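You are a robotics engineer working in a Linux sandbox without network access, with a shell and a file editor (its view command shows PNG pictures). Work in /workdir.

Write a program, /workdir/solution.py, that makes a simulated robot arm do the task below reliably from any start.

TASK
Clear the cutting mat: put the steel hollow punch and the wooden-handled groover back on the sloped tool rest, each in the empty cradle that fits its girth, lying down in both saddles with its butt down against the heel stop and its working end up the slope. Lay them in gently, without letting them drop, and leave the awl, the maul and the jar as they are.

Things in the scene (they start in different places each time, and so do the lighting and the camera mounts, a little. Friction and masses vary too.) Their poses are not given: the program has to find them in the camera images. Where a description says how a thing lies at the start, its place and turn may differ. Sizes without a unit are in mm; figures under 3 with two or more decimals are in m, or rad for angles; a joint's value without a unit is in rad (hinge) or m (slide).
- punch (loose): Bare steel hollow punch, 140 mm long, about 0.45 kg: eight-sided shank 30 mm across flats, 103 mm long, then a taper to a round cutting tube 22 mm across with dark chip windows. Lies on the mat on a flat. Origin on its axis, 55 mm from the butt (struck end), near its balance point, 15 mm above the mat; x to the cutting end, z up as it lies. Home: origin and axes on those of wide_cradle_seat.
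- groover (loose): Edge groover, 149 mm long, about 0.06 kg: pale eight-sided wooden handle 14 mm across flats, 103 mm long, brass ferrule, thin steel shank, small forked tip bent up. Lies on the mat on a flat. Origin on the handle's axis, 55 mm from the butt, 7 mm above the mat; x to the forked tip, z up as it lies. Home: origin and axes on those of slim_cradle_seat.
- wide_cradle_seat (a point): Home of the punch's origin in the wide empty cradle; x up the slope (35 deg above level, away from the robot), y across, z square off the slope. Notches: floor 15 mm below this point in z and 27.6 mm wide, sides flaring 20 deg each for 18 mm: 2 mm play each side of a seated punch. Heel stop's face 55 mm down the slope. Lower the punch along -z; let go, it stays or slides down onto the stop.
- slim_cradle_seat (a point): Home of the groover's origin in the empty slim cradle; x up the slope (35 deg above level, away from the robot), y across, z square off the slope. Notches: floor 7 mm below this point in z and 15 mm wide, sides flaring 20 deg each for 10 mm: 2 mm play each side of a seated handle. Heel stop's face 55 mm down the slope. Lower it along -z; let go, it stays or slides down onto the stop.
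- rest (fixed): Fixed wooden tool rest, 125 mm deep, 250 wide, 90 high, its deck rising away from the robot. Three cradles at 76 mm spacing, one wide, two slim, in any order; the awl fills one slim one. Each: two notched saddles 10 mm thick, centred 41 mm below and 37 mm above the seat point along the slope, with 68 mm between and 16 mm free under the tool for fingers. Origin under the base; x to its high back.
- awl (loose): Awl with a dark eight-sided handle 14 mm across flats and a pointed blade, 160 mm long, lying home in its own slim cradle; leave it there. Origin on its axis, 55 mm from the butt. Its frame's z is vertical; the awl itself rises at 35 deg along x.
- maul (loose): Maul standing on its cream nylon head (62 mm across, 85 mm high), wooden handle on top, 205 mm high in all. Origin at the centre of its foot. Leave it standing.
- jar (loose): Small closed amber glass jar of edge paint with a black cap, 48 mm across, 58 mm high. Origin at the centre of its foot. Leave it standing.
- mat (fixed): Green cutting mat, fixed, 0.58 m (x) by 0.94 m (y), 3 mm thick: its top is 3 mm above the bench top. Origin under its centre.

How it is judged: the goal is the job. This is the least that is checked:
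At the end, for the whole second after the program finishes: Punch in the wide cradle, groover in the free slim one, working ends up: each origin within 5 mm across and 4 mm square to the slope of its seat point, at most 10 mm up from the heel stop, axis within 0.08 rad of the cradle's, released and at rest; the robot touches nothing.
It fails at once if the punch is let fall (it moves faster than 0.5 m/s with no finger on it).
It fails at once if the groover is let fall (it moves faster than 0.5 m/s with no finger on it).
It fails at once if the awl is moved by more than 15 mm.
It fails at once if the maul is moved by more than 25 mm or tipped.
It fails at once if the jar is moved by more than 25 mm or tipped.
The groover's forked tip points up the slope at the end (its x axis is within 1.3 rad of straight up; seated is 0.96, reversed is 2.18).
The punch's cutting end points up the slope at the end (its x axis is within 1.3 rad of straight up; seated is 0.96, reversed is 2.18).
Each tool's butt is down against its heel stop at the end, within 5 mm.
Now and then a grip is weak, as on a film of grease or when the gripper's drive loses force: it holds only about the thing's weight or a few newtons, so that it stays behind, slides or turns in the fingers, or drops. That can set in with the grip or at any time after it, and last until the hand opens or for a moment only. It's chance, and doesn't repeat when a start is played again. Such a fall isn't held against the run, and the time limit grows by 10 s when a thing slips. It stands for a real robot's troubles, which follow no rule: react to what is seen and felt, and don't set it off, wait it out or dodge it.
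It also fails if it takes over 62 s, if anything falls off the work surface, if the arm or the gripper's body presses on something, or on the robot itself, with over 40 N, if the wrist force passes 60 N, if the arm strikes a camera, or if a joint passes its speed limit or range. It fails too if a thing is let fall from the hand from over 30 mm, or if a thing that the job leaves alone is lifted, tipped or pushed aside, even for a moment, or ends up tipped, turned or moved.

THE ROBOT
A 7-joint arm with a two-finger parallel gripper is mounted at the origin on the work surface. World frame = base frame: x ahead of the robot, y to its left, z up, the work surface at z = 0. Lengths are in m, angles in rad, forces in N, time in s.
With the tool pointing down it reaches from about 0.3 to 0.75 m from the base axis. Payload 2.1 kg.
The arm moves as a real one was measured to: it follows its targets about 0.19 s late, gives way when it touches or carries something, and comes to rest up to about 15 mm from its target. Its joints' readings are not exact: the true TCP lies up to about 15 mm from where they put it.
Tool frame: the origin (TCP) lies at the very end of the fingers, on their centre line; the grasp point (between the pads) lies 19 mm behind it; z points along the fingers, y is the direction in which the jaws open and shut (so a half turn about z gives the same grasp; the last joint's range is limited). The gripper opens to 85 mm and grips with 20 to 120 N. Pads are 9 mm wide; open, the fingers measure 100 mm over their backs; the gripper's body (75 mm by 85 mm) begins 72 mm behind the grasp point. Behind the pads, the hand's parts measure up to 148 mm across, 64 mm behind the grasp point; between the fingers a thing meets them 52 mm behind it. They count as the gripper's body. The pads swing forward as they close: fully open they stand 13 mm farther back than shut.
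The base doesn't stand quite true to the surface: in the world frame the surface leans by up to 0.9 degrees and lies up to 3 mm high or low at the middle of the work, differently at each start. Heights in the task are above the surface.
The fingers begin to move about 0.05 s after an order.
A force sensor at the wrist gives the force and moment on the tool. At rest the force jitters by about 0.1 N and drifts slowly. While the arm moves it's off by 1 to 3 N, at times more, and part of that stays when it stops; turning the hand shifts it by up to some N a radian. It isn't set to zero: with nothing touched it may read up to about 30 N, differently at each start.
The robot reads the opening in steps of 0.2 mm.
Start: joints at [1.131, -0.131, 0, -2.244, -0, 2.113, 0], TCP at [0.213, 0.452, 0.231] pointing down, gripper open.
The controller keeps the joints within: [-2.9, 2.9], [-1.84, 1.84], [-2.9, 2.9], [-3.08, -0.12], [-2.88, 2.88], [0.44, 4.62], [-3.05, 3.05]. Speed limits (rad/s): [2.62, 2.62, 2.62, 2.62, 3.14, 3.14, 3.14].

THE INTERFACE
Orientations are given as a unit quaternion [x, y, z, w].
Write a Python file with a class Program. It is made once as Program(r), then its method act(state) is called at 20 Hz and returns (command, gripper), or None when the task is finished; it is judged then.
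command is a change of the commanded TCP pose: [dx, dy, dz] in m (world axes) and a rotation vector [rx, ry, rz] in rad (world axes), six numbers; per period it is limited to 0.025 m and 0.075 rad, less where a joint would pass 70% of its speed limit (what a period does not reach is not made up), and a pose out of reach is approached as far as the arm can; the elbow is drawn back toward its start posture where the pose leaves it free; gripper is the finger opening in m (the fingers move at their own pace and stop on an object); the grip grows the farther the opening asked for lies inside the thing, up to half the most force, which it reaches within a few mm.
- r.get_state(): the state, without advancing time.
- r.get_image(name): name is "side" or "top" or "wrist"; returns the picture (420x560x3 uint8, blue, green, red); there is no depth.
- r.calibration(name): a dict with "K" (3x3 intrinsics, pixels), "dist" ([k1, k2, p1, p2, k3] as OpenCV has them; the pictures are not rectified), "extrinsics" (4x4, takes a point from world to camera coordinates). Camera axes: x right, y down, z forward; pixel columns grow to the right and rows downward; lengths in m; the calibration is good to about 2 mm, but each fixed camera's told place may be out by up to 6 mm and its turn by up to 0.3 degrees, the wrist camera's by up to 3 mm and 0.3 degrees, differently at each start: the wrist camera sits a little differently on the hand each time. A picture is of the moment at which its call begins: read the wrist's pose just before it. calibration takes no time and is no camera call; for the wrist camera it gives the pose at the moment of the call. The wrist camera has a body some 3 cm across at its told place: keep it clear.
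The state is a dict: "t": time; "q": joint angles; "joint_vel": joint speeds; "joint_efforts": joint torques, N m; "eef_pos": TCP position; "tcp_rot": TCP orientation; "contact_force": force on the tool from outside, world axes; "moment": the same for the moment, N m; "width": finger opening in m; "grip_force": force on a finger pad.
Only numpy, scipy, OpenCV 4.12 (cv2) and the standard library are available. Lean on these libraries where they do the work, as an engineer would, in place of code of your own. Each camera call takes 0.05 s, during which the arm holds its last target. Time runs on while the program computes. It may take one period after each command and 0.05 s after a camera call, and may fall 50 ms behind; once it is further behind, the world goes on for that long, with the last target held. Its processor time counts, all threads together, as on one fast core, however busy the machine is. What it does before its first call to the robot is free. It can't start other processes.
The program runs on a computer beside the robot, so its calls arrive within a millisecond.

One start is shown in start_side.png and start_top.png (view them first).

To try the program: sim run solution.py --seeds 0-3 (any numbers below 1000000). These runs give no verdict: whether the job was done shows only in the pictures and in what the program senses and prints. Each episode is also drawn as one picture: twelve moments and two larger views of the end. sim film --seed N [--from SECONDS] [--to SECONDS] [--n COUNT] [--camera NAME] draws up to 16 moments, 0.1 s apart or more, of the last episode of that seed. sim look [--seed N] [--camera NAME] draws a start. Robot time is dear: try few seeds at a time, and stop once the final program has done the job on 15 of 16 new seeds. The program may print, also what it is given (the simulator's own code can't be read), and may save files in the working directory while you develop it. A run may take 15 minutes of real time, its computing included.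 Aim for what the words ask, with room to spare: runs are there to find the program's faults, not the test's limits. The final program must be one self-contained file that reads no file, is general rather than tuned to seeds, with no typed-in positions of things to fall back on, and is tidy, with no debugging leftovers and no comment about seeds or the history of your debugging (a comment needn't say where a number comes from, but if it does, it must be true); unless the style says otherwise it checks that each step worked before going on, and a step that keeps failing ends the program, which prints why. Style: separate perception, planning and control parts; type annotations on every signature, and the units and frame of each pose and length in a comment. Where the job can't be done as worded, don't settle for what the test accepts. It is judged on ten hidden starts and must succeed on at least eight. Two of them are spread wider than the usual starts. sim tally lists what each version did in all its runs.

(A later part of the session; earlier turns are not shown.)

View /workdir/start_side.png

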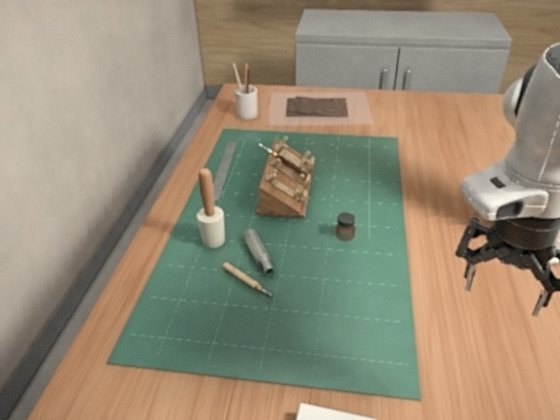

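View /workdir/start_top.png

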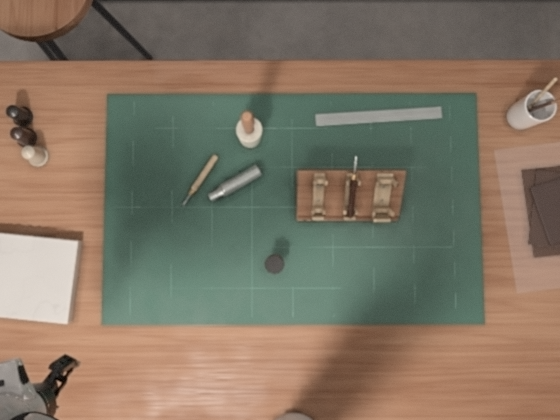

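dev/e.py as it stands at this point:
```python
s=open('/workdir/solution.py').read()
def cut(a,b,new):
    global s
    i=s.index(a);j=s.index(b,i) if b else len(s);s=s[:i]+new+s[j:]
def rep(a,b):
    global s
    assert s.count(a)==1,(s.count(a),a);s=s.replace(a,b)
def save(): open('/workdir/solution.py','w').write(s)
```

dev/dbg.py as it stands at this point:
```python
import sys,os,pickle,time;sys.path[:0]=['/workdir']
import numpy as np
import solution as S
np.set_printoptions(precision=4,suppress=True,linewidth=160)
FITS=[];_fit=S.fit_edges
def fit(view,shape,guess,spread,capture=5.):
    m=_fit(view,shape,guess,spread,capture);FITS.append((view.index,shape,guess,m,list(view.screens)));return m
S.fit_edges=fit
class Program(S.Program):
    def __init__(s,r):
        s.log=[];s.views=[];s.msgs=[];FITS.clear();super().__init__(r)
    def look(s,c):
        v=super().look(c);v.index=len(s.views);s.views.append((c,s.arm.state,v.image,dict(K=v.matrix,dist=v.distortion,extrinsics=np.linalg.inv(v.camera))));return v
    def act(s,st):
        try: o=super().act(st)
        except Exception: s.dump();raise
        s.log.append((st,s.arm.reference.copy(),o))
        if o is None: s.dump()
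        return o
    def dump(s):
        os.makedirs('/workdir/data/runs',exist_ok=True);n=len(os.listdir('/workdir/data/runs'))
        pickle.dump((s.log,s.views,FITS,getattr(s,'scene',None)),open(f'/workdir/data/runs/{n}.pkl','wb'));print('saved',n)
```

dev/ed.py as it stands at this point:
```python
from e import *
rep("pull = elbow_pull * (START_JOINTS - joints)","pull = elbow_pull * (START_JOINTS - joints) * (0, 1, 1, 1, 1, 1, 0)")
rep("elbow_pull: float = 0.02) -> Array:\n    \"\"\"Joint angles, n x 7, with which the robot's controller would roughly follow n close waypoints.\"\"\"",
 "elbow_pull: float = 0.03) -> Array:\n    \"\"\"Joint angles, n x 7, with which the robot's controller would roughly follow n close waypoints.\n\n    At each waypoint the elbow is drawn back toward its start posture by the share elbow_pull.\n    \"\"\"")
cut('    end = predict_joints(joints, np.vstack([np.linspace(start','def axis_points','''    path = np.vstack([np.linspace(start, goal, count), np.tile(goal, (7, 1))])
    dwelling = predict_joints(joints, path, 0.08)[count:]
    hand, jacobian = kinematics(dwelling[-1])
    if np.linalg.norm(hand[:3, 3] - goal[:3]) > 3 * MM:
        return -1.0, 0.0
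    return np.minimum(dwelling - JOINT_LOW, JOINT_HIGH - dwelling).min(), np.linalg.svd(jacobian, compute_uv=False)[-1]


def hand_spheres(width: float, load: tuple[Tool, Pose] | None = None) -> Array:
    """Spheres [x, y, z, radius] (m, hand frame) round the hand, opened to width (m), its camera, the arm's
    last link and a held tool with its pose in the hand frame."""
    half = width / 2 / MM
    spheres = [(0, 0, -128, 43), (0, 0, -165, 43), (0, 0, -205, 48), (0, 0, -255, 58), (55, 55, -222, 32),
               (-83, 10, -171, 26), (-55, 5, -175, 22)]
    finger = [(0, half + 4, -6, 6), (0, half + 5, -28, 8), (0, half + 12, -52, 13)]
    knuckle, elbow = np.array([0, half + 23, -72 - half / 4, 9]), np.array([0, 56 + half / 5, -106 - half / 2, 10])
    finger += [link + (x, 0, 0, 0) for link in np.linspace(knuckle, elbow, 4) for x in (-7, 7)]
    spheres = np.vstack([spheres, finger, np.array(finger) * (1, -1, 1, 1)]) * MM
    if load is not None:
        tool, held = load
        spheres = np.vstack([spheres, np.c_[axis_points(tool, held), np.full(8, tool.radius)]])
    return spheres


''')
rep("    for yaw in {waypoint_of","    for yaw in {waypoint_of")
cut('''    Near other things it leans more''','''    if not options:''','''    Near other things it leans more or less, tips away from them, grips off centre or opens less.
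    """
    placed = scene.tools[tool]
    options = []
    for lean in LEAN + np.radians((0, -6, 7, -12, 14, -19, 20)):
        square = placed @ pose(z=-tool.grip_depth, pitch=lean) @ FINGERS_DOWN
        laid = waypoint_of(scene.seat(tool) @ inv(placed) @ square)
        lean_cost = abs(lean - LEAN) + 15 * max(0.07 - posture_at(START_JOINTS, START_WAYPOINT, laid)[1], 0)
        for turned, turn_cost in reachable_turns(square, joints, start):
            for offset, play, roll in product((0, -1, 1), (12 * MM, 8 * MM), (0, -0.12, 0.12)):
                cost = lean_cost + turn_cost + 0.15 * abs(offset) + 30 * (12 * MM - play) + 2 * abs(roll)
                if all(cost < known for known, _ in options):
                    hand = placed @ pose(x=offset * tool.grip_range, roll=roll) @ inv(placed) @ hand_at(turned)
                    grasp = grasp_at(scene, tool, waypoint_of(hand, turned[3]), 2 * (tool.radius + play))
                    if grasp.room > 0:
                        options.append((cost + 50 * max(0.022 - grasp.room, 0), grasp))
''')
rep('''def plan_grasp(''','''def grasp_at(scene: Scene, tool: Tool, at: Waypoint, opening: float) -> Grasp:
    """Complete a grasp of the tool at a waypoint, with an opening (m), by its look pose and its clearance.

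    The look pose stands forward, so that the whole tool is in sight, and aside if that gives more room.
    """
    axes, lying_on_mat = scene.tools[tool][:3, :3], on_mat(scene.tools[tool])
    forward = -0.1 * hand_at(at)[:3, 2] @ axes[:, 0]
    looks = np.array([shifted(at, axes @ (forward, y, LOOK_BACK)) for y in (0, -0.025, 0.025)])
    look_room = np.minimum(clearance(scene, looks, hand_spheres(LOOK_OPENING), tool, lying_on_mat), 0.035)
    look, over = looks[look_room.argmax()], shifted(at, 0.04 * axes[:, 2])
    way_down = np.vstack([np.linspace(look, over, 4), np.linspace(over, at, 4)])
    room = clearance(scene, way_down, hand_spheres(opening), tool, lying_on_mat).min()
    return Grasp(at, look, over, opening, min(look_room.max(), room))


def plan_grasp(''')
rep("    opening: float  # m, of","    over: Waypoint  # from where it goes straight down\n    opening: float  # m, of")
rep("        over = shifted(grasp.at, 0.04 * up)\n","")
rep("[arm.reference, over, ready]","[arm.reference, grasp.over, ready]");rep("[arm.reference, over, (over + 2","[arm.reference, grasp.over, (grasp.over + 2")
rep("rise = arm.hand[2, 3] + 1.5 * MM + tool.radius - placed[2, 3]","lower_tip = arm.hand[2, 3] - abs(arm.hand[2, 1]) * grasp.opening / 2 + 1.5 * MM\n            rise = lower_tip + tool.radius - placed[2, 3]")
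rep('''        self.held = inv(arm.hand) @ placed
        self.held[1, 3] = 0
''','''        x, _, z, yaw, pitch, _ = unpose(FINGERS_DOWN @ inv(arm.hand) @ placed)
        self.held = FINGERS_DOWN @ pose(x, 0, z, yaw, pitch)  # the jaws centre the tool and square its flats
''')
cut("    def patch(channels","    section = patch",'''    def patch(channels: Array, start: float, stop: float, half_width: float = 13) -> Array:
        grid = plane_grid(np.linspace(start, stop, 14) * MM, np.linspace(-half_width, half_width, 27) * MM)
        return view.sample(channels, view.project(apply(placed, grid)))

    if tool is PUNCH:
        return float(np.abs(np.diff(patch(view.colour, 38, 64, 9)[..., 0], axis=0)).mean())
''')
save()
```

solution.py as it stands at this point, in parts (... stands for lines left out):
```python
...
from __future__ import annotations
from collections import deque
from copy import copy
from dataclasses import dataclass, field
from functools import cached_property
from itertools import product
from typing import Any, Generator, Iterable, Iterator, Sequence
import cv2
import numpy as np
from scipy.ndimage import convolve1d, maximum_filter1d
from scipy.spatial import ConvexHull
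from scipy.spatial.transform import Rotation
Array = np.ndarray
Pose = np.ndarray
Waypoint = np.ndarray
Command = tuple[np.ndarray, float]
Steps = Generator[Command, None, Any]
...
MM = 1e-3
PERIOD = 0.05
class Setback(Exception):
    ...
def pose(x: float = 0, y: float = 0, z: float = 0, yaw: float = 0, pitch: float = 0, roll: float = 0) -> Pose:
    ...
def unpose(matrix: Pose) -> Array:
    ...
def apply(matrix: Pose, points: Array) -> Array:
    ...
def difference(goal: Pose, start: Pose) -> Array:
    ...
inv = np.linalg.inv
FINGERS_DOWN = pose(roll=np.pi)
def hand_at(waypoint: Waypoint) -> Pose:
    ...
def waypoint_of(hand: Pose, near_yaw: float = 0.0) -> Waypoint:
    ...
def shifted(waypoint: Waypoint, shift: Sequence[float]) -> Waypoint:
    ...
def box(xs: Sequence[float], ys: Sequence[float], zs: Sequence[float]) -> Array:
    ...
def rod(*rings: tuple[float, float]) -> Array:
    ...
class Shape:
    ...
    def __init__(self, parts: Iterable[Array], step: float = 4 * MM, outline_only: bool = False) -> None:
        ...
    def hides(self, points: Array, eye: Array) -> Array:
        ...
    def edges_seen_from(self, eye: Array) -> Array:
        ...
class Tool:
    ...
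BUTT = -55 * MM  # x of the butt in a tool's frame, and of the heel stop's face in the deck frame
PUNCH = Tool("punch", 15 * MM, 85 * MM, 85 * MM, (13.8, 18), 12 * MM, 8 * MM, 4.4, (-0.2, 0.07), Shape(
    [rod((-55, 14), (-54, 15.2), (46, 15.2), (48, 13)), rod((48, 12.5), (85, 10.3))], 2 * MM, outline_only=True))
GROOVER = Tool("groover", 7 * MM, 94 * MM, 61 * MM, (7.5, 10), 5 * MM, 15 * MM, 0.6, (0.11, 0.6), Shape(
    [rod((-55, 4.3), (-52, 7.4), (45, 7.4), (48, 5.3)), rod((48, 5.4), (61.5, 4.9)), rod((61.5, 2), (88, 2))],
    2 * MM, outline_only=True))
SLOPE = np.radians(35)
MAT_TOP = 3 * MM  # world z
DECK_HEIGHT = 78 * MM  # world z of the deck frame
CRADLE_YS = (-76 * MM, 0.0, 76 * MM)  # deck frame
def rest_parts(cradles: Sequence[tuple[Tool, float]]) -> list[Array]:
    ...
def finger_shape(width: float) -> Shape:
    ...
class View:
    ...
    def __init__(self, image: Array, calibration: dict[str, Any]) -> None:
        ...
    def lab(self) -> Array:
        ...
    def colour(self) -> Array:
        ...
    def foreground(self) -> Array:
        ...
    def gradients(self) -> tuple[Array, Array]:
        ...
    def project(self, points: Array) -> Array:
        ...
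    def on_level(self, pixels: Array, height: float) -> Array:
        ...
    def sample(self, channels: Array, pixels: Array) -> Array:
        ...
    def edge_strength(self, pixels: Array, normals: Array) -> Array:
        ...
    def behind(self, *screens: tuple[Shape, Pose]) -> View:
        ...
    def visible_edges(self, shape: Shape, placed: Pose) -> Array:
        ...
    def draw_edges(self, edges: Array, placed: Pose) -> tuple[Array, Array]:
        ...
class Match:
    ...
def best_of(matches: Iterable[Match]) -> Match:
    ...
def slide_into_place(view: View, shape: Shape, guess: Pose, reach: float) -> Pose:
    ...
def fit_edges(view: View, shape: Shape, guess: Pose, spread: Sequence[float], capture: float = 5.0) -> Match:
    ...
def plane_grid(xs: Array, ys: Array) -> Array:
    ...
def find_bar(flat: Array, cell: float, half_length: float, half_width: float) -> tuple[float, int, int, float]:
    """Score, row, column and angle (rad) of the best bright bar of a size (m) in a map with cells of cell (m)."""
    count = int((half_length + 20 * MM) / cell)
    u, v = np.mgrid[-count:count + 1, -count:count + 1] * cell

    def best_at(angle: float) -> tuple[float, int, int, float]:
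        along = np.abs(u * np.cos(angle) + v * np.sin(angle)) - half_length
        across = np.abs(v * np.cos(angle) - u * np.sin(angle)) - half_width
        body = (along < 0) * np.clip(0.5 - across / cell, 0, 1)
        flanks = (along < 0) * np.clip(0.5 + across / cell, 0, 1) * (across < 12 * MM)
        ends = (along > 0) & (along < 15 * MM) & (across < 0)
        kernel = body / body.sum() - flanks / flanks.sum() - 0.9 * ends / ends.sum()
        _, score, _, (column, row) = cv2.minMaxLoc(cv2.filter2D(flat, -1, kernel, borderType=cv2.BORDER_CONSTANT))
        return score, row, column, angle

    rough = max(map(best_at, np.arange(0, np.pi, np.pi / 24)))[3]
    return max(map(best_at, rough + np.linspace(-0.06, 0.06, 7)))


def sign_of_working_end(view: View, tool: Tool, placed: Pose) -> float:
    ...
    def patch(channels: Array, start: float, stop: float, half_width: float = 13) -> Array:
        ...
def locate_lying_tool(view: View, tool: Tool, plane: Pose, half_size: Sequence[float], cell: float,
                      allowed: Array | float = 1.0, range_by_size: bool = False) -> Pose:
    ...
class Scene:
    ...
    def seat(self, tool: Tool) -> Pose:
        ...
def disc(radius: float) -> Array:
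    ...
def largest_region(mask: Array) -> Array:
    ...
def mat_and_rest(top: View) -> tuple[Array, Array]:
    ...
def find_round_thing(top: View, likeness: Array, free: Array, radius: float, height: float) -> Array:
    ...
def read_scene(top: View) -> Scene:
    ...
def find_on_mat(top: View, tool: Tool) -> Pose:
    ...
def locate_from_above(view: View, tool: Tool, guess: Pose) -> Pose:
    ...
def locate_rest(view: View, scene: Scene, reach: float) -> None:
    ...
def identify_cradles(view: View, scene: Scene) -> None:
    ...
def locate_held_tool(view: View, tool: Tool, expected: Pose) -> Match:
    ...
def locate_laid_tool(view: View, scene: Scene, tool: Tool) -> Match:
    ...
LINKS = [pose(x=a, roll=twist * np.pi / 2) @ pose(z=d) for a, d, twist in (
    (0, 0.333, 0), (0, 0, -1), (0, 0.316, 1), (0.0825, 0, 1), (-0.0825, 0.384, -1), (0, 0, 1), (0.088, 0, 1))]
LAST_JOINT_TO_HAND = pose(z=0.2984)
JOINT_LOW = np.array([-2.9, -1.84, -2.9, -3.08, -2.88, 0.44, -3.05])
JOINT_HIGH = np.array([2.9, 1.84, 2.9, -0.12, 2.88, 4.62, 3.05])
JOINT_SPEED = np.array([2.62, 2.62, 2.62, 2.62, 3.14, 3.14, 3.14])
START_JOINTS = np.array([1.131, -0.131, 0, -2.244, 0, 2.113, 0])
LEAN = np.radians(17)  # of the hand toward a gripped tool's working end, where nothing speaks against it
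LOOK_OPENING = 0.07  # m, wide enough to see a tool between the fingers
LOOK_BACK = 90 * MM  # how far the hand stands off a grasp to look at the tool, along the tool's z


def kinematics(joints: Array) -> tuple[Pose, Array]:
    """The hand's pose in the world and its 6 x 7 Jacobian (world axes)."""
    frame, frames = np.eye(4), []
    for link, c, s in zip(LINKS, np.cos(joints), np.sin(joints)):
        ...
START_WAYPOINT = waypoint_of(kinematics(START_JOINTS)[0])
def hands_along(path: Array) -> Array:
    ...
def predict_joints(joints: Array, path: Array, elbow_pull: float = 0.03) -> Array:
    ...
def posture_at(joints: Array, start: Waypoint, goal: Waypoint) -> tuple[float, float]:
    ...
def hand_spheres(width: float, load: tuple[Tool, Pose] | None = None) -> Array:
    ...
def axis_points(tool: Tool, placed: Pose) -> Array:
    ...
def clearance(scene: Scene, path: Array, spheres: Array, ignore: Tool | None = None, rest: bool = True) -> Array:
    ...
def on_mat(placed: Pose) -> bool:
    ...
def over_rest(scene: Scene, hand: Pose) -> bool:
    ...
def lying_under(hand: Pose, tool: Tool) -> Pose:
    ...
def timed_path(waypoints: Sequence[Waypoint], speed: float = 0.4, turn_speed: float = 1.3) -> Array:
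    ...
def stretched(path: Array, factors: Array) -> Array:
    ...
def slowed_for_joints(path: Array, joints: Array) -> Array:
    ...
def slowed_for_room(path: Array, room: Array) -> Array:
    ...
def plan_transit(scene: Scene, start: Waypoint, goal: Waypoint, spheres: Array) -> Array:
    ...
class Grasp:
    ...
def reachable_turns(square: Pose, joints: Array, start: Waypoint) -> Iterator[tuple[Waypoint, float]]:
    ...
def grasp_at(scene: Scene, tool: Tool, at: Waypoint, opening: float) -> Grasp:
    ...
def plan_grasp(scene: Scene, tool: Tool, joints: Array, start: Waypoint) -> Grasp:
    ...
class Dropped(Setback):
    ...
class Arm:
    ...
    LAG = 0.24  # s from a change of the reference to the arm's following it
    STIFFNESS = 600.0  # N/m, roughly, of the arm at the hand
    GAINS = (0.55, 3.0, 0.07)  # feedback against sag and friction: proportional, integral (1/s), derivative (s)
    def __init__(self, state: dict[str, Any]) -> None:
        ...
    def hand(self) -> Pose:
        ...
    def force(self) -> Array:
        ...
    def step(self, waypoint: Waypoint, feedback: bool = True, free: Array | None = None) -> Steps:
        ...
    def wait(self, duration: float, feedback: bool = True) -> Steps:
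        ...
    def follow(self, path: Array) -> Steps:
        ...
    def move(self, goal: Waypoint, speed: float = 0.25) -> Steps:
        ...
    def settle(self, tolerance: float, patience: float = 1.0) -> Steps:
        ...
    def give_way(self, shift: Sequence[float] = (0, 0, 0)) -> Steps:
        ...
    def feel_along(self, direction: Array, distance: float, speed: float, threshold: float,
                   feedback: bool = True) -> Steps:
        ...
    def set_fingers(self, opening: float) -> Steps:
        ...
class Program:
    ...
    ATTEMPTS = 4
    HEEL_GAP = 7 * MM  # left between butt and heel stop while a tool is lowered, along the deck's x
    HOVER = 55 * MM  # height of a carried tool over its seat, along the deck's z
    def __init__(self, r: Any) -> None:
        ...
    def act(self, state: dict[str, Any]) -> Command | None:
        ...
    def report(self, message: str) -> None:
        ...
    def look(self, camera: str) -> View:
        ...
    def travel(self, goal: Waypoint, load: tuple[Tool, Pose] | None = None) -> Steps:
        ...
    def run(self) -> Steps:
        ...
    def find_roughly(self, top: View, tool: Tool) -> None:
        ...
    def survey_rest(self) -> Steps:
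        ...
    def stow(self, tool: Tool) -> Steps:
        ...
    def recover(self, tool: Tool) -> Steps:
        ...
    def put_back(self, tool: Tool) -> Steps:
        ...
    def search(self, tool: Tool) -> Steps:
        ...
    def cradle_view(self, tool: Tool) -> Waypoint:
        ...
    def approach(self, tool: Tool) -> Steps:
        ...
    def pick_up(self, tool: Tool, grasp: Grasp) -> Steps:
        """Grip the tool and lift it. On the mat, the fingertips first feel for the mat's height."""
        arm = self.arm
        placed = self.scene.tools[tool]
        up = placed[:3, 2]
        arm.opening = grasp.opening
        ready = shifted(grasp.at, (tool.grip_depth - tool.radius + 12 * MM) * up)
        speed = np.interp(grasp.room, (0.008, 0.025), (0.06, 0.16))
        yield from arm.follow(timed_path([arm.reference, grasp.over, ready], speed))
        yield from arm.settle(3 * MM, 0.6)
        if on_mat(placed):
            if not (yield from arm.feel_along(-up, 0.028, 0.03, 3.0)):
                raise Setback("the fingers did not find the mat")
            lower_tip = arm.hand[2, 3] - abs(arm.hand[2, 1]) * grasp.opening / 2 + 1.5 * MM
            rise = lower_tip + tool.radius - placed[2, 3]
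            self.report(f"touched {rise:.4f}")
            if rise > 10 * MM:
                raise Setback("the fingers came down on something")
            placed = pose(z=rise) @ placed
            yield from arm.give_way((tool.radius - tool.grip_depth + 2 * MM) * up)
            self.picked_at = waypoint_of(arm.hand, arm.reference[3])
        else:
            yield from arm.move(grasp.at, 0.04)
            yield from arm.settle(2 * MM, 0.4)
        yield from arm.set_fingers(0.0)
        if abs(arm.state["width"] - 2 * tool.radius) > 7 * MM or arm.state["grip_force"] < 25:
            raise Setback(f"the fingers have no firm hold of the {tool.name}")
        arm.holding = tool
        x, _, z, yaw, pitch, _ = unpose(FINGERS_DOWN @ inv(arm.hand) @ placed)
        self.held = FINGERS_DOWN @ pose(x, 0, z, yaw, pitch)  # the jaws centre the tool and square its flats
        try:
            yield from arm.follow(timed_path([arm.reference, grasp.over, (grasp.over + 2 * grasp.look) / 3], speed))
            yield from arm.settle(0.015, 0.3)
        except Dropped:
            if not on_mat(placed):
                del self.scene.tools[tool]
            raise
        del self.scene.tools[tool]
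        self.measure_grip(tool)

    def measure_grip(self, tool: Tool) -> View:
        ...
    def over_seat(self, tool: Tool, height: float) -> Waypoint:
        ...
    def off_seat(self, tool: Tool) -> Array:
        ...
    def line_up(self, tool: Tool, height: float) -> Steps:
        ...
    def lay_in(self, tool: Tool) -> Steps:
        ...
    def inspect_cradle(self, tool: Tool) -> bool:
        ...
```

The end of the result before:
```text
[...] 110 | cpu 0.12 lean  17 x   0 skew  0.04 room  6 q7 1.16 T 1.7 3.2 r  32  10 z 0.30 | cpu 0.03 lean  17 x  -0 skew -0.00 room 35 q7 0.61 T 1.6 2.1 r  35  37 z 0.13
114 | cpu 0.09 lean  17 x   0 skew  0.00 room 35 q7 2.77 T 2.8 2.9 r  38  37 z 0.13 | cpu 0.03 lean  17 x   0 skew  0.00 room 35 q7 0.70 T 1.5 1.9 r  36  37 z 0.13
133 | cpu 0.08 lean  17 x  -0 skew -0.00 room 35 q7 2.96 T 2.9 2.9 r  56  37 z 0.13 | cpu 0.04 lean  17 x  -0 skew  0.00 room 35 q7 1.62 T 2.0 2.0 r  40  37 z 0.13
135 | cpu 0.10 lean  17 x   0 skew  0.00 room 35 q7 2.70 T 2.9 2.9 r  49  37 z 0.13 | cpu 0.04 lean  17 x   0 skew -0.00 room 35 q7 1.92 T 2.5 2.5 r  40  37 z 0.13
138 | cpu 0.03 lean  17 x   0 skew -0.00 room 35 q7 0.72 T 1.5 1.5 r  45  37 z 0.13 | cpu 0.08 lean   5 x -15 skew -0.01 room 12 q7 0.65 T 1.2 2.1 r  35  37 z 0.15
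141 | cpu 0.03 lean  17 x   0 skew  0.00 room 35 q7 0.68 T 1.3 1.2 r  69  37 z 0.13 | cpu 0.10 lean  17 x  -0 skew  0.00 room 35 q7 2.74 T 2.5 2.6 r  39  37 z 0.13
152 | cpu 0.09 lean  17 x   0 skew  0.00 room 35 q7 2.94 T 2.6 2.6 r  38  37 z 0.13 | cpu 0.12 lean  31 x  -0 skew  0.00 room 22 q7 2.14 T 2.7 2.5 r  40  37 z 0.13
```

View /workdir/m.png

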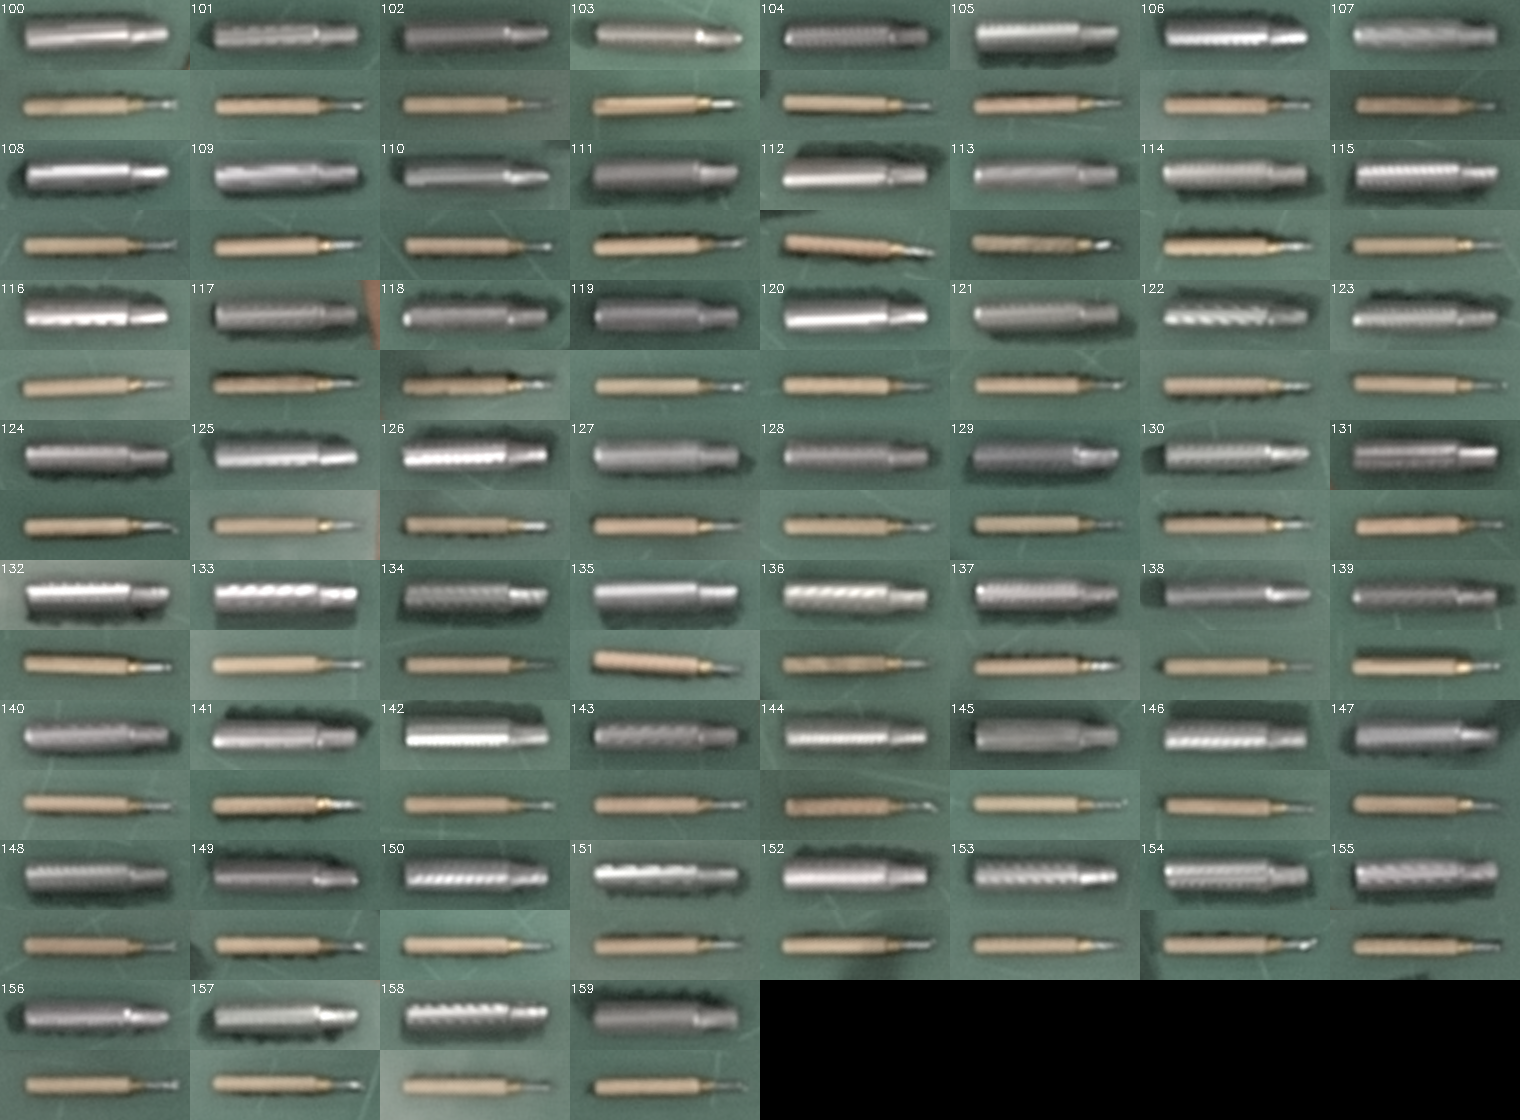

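```bash
cd /workdir; cat > dev/ed.py <<'E'
from e import *
rep("rough + np.linspace(-0.06, 0.06, 7)","rough + np.linspace(-0.12, 0.12, 13)")
cut('''    The look pose stands forward''','''    look, over = looks''','''    The look pose stands forward, so that the whole tool is in sight, and aside or higher if it needs more room.
    It needs most while the places of things come from the top camera alone.
    """
    axes, lying_on_mat = scene.tools[tool][:3, :3], on_mat(scene.tools[tool])
    forward = -0.1 * hand_at(at)[:3, 2] @ axes[:, 0]
    looks = np.array([shifted(at, axes @ (forward, 0.28 * side * height, height))
                      for height in LOOK_HEIGHTS for side in (0, -1, 1)])
    look_room = np.minimum(clearance(scene, looks, hand_spheres(LOOK_OPENING), tool, lying_on_mat),
                           0.04 if tool in scene.rough else 0.022)
''')
cut("LOOK_BACK = 90","\n","LOOK_HEIGHTS = (0.09, 0.145, 0.2)  # m, how far the hand may stand off a grasp to look at the tool, along the tool's z")
rep("(grasp.over + 2 * grasp.look) / 3]","lifted]")
rep("        try:\n            yield from arm.follow(timed","        lifted = grasp.over + (grasp.look - grasp.over) * 0.035 / (grasp.look - grasp.over)[2]\n        try:\n            yield from arm.follow(timed")
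rep("np.interp(grasp.room, (0.008, 0.025), (0.06, 0.16))","np.interp(grasp.room, (0.01, 0.022), (0.06, 0.16))")
save()
E
python3 dev/ed.py; sim run dev/dbg.py --seeds 3;  for s in 110 138 133; do sim run dev/dbg.py --seeds $s > data/o$s.txt & sleep 1; done; wait; cat data/o110.txt data/o138.txt data/o133.txt; sim tally
```

```text
seed 3: ran (40.38 s, 1.02 s of it while the program computed)
  peaks (forces smoothed over 0.04 s; joint_speed as a share of its limit): {'wrist_N': 13.42, 'joint_speed': 0.38}
  printed:
      8.6 s: touched 0.0003
     10.5 s: grip 0.70 [ 0.0016  0.0001 -0.0001 -0.0386 -0.0002  0.    ]
     13.3 s: grip 0.57 [-0. -0. -0.  0. -0.  0.]
     15.0 s: grip 0.63 [-0. -0.  0. -0.  0.  0.]
     15.0 s: align [ 0.0108 -0.0015  0.0197 -0.0048 -0.0086  0.0034]
     15.8 s: grip 0.59 [-0.  0.  0. -0.  0. -0.]
     15.8 s: align [ 0.0079  0.0002  0.0221  0.0032 -0.0047  0.0093]
     17.5 s: down True [ 0.0056  0.0005  0.0008 -0.0006  0.0037  0.0004]
     18.8 s: heel True [-0.0002 -0.0021  0.0003 -0.0007 -0.0196 -0.006 ]
     20.6 s: seated 0.49 -0.0011 -0.0000 -0.013
     27.1 s: touched -0.0030
     28.9 s: grip 0.78 [ 0.  0. -0. -0. -0.  0.]
     32.9 s: grip 0.63 [ 0.  0. -0. -0.  0.  0.]
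     34.6 s: grip 0.62 [ 0.  0. -0. -0.  0.  0.]
     34.6 s: align [ 0.0076 -0.0007  0.0128 -0.0044 -0.0045 -0.0022]
     35.8 s: down True [ 0.0067  0.0003 -0.0001 -0.0003 -0.001   0.0013]
     37.2 s: heel True [-0.001  -0.0019 -0.0003  0.0141 -0.0253 -0.0047]
     39.0 s: seated 0.65 0.0010 -0.0023 -0.001
     39.0 s: both tools are in their cradles
    saved 6
seed 3 drawn, picture: /workdir/pics/film_9_3.png
1 run
seed 110: ran (44.45 s, 1.5 s of it while the program computed)
  peaks (forces smoothed over 0.04 s; joint_speed as a share of its limit): {'wrist_N': 14.09, 'joint_speed': 0.52}
  printed:
     10.9 s: touched 0.0144
     10.9 s: the fingers came down on something
     16.3 s: touched 0.0013
     18.6 s: grip 0.57 [-0.0025 -0.0005 -0.     -0.0014 -0.     -0.    ]
     22.3 s: grip 0.68 [-0.  0.  0.  0.  0. -0.]
     23.4 s: grip 0.62 [-0.  0.  0.  0.  0.  0.]
     23.4 s: align [ 0.0069 -0.0009  0.0229  0.0038 -0.0039 -0.0006]
     24.8 s: down True [ 0.0071  0.0002 -0.0007 -0.0016 -0.0006  0.0026]
     26.1 s: heel True [ 0.0001 -0.0014 -0.0009 -0.0054 -0.0266 -0.0121]
     27.9 s: seated 0.62 -0.0003 -0.0014 -0.005
     32.9 s: touched -0.0002
     34.5 s: grip 0.78 [-0. -0. -0.  0.  0. -0.]
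     37.0 s: grip 0.50 [-0. -0.  0. -0.  0.  0.]
     38.7 s: grip 0.66 [-0.  0.  0. -0.  0. -0.]
     38.7 s: align [ 0.0078  0.0004  0.0126 -0.0062 -0.0043  0.0082]
     39.9 s: down True [ 0.0065  0.0001  0.0003  0.0015 -0.0001  0.0007]
     41.3 s: heel True [-0.0002 -0.0012  0.0001 -0.0043 -0.035  -0.0075]
     43.1 s: seated 0.56 0.0007 -0.0020 0.002
     43.1 s: both tools are in their cradles
    saved 8
seed 110 drawn, picture: /workdir/pics/film_10_110.png
1 run
seed 138: stopped at 62.00 s: out of time (62.0 s, 1.1 s of it while the program computed)
  peaks (forces smoothed over 0.04 s; joint_speed as a share of its limit): {'wrist_N': 18.25, 'joint_speed': 0.53}
  printed:
      7.8 s: touched 0.0015
      9.4 s: grip 0.40 [-0.0002 -0.0001 -0.      0.0494 -0.     -0.    ]
     11.8 s: grip 0.48 [-0.  0. -0. -0.  0. -0.]
     13.5 s: grip 0.64 [ 0.0002 -0.0025  0.0046 -0.0507 -0.1308  0.0117]
     13.5 s: align [ 0.0084 -0.0039  0.0249 -0.0588 -0.1345  0.0181]
     14.9 s: grip 0.55 [-0. -0. -0. -0.  0.  0.]
     14.9 s: align [ 0.0058  0.      0.0245 -0.0007 -0.0075  0.0006]
     16.2 s: down True [ 0.0067 -0.0004  0.0073 -0.0018  0.006   0.0027]
     16.8 s: down2 [ 0.006  -0.0004  0.0058 -0.0012  0.0074  0.0026]
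     18.2 s: heel True [ 0.0001 -0.0005  0.004  -0.0018 -0.0179 -0.0103]
     20.0 s: seated 0.62 0.0002 -0.0020 0.010
     25.2 s: touched -0.0040
     27.4 s: grip 0.80 [ 0.0005 -0.0032  0.0007  0.0501 -0.2886 -0.0004]
     29.9 s: grip 0.62 [-0. -0.  0. -0.  0.  0.]
     31.7 s: grip 0.68 [-0. -0.  0. -0.  0.  0.]
     31.7 s: align [ 0.0075 -0.0009  0.013  -0.0012 -0.0118  0.0038]
     32.8 s: down True [ 0.0074  0.0002  0.0037  0.0005 -0.0004  0.0006]
     33.9 s: heel False [-0.0081 -0.0017  0.0002 -0.017  -0.0036 -0.0063]
     35.6 s: seated 0.33 0.0098 0.0021 0.036
     35.6 s: the groover is not seated
     36.7 s: seated 0.29 0.0041 0.0023 0.048
     44.5 s: touched -0.0010
     46.2 s: grip 0.37 [ 0.0024  0.0007 -0.      0.0072  0.      0.    ]
     47.8 s: grip 0.39 [-0.0015  0.0001 -0.      0.0468 -0.     -0.    ]
     49.2 s: grip 0.48 [-0.001   0.002   0.      0.0884 -0.     -0.    ]
     49.2 s: align [ 0.0054  0.002   0.016   0.0925 -0.0066 -0.004 ]
     50.0 s: grip 0.43 [ 0. -0. -0.  0. -0.  0.]
     50.0 s: align [ 0.0069 -0.001   0.0142  0.0099 -0.0016 -0.0084]
     50.8 s: down True [ 0.0062 -0.0001  0.0088  0.0006  0.0018  0.001 ]
     51.4 s: down2 [ 0.006  -0.      0.0066 -0.0034  0.0014  0.0037]
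     53.0 s: grip 0.40 [ 0.  0. -0. -0. -0. -0.]
     53.0 s: align [ 0.0107 -0.001   0.0103  0.0001 -0.0054  0.0007]
     53.6 s: grip 0.50 [ 0.0006  0.0017  0.      0.0437 -0.     -0.    ]
     53.6 s: align [ 0.0084  0.0019  0.014   0.0432 -0.0021 -0.0013]
     55.1 s: grip 0.47 [ 0.  0.  0. -0.  0. -0.]
     55.1 s: align [0.0067 0.0004 0.0167 0.0013 0.0034 0.0002]
     56.0 s: down True [ 0.0055  0.002   0.0084 -0.0025  0.0059  0.0086]
     56.7 s: down2 [ 0.0057  0.0011  0.0065 -0.0024  0.0039  0.0062]
     56.7 s: the groover does not go down into its cradle
seed 138 drawn, picture: /workdir/pics/film_11_138.png
1 run
seed 133: ran (39.49 s, 0.79 s of it while the program computed)
  peaks (forces smoothed over 0.04 s; joint_speed as a share of its limit): {'wrist_N': 13.18, 'joint_speed': 0.54}
  printed:
      9.8 s: touched 0.0009
     11.6 s: grip 0.71 [ 0.0001 -0.0004 -0.     -0.0151 -0.0001  0.    ]
     15.4 s: grip 0.70 [-0.  0.  0. -0. -0. -0.]
     17.1 s: grip 0.65 [-0.  0.  0.  0.  0. -0.]
     17.1 s: align [ 0.0081 -0.0015  0.0211 -0.0015 -0.0032  0.0014]
     18.8 s: down True [ 0.0074 -0.0005 -0.0027 -0.0003 -0.0008 -0.0009]
     20.3 s: heel True [ 0.0001 -0.0015 -0.003  -0.0064 -0.0311 -0.0141]
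     22.1 s: seated 0.55 -0.0007 -0.0013 -0.015
     27.2 s: touched -0.0025
     29.0 s: grip 0.79 [-0.0024 -0.0005 -0.     -0.0197 -0.0001  0.    ]
     31.9 s: grip 0.63 [-0.  0.  0.  0.  0. -0.]
     33.6 s: grip 0.64 [-0.  0. -0. -0. -0.  0.]
     33.6 s: align [ 0.0083 -0.0008  0.0137 -0.0007 -0.0096  0.0041]
     34.8 s: down True [ 0.0064 -0.0001 -0.0003 -0.0004  0.0023  0.0002]
     36.3 s: heel True [-0.0005 -0.0019 -0.0008 -0.0107 -0.0291 -0.0147]
     38.1 s: seated 0.59 0.0004 -0.0022 0.004
     38.1 s: both tools are in their cradles
    saved 7
seed 133 drawn, picture: /workdir/pics/film_12_133.png
1 run
version 1, dev/probe0.py: 1 runs, on seeds 0; peak wrist force 0 N, highest fall 0 mm, largest shift of a thing to be left alone 0 mm
version 2, dev/probe1.py: 1 runs, on seeds 0; peak wrist force 2 N, highest fall 0 mm, largest shift of a thing to be left alone 0 mm
version 3, dev/dbg.py: 10 runs, on seeds 0-4,110,133,138; peak wrist force 18 N, highest fall 7 mm, largest shift of a thing to be left alone 6 mm
The program as it stands hasn't run.
```

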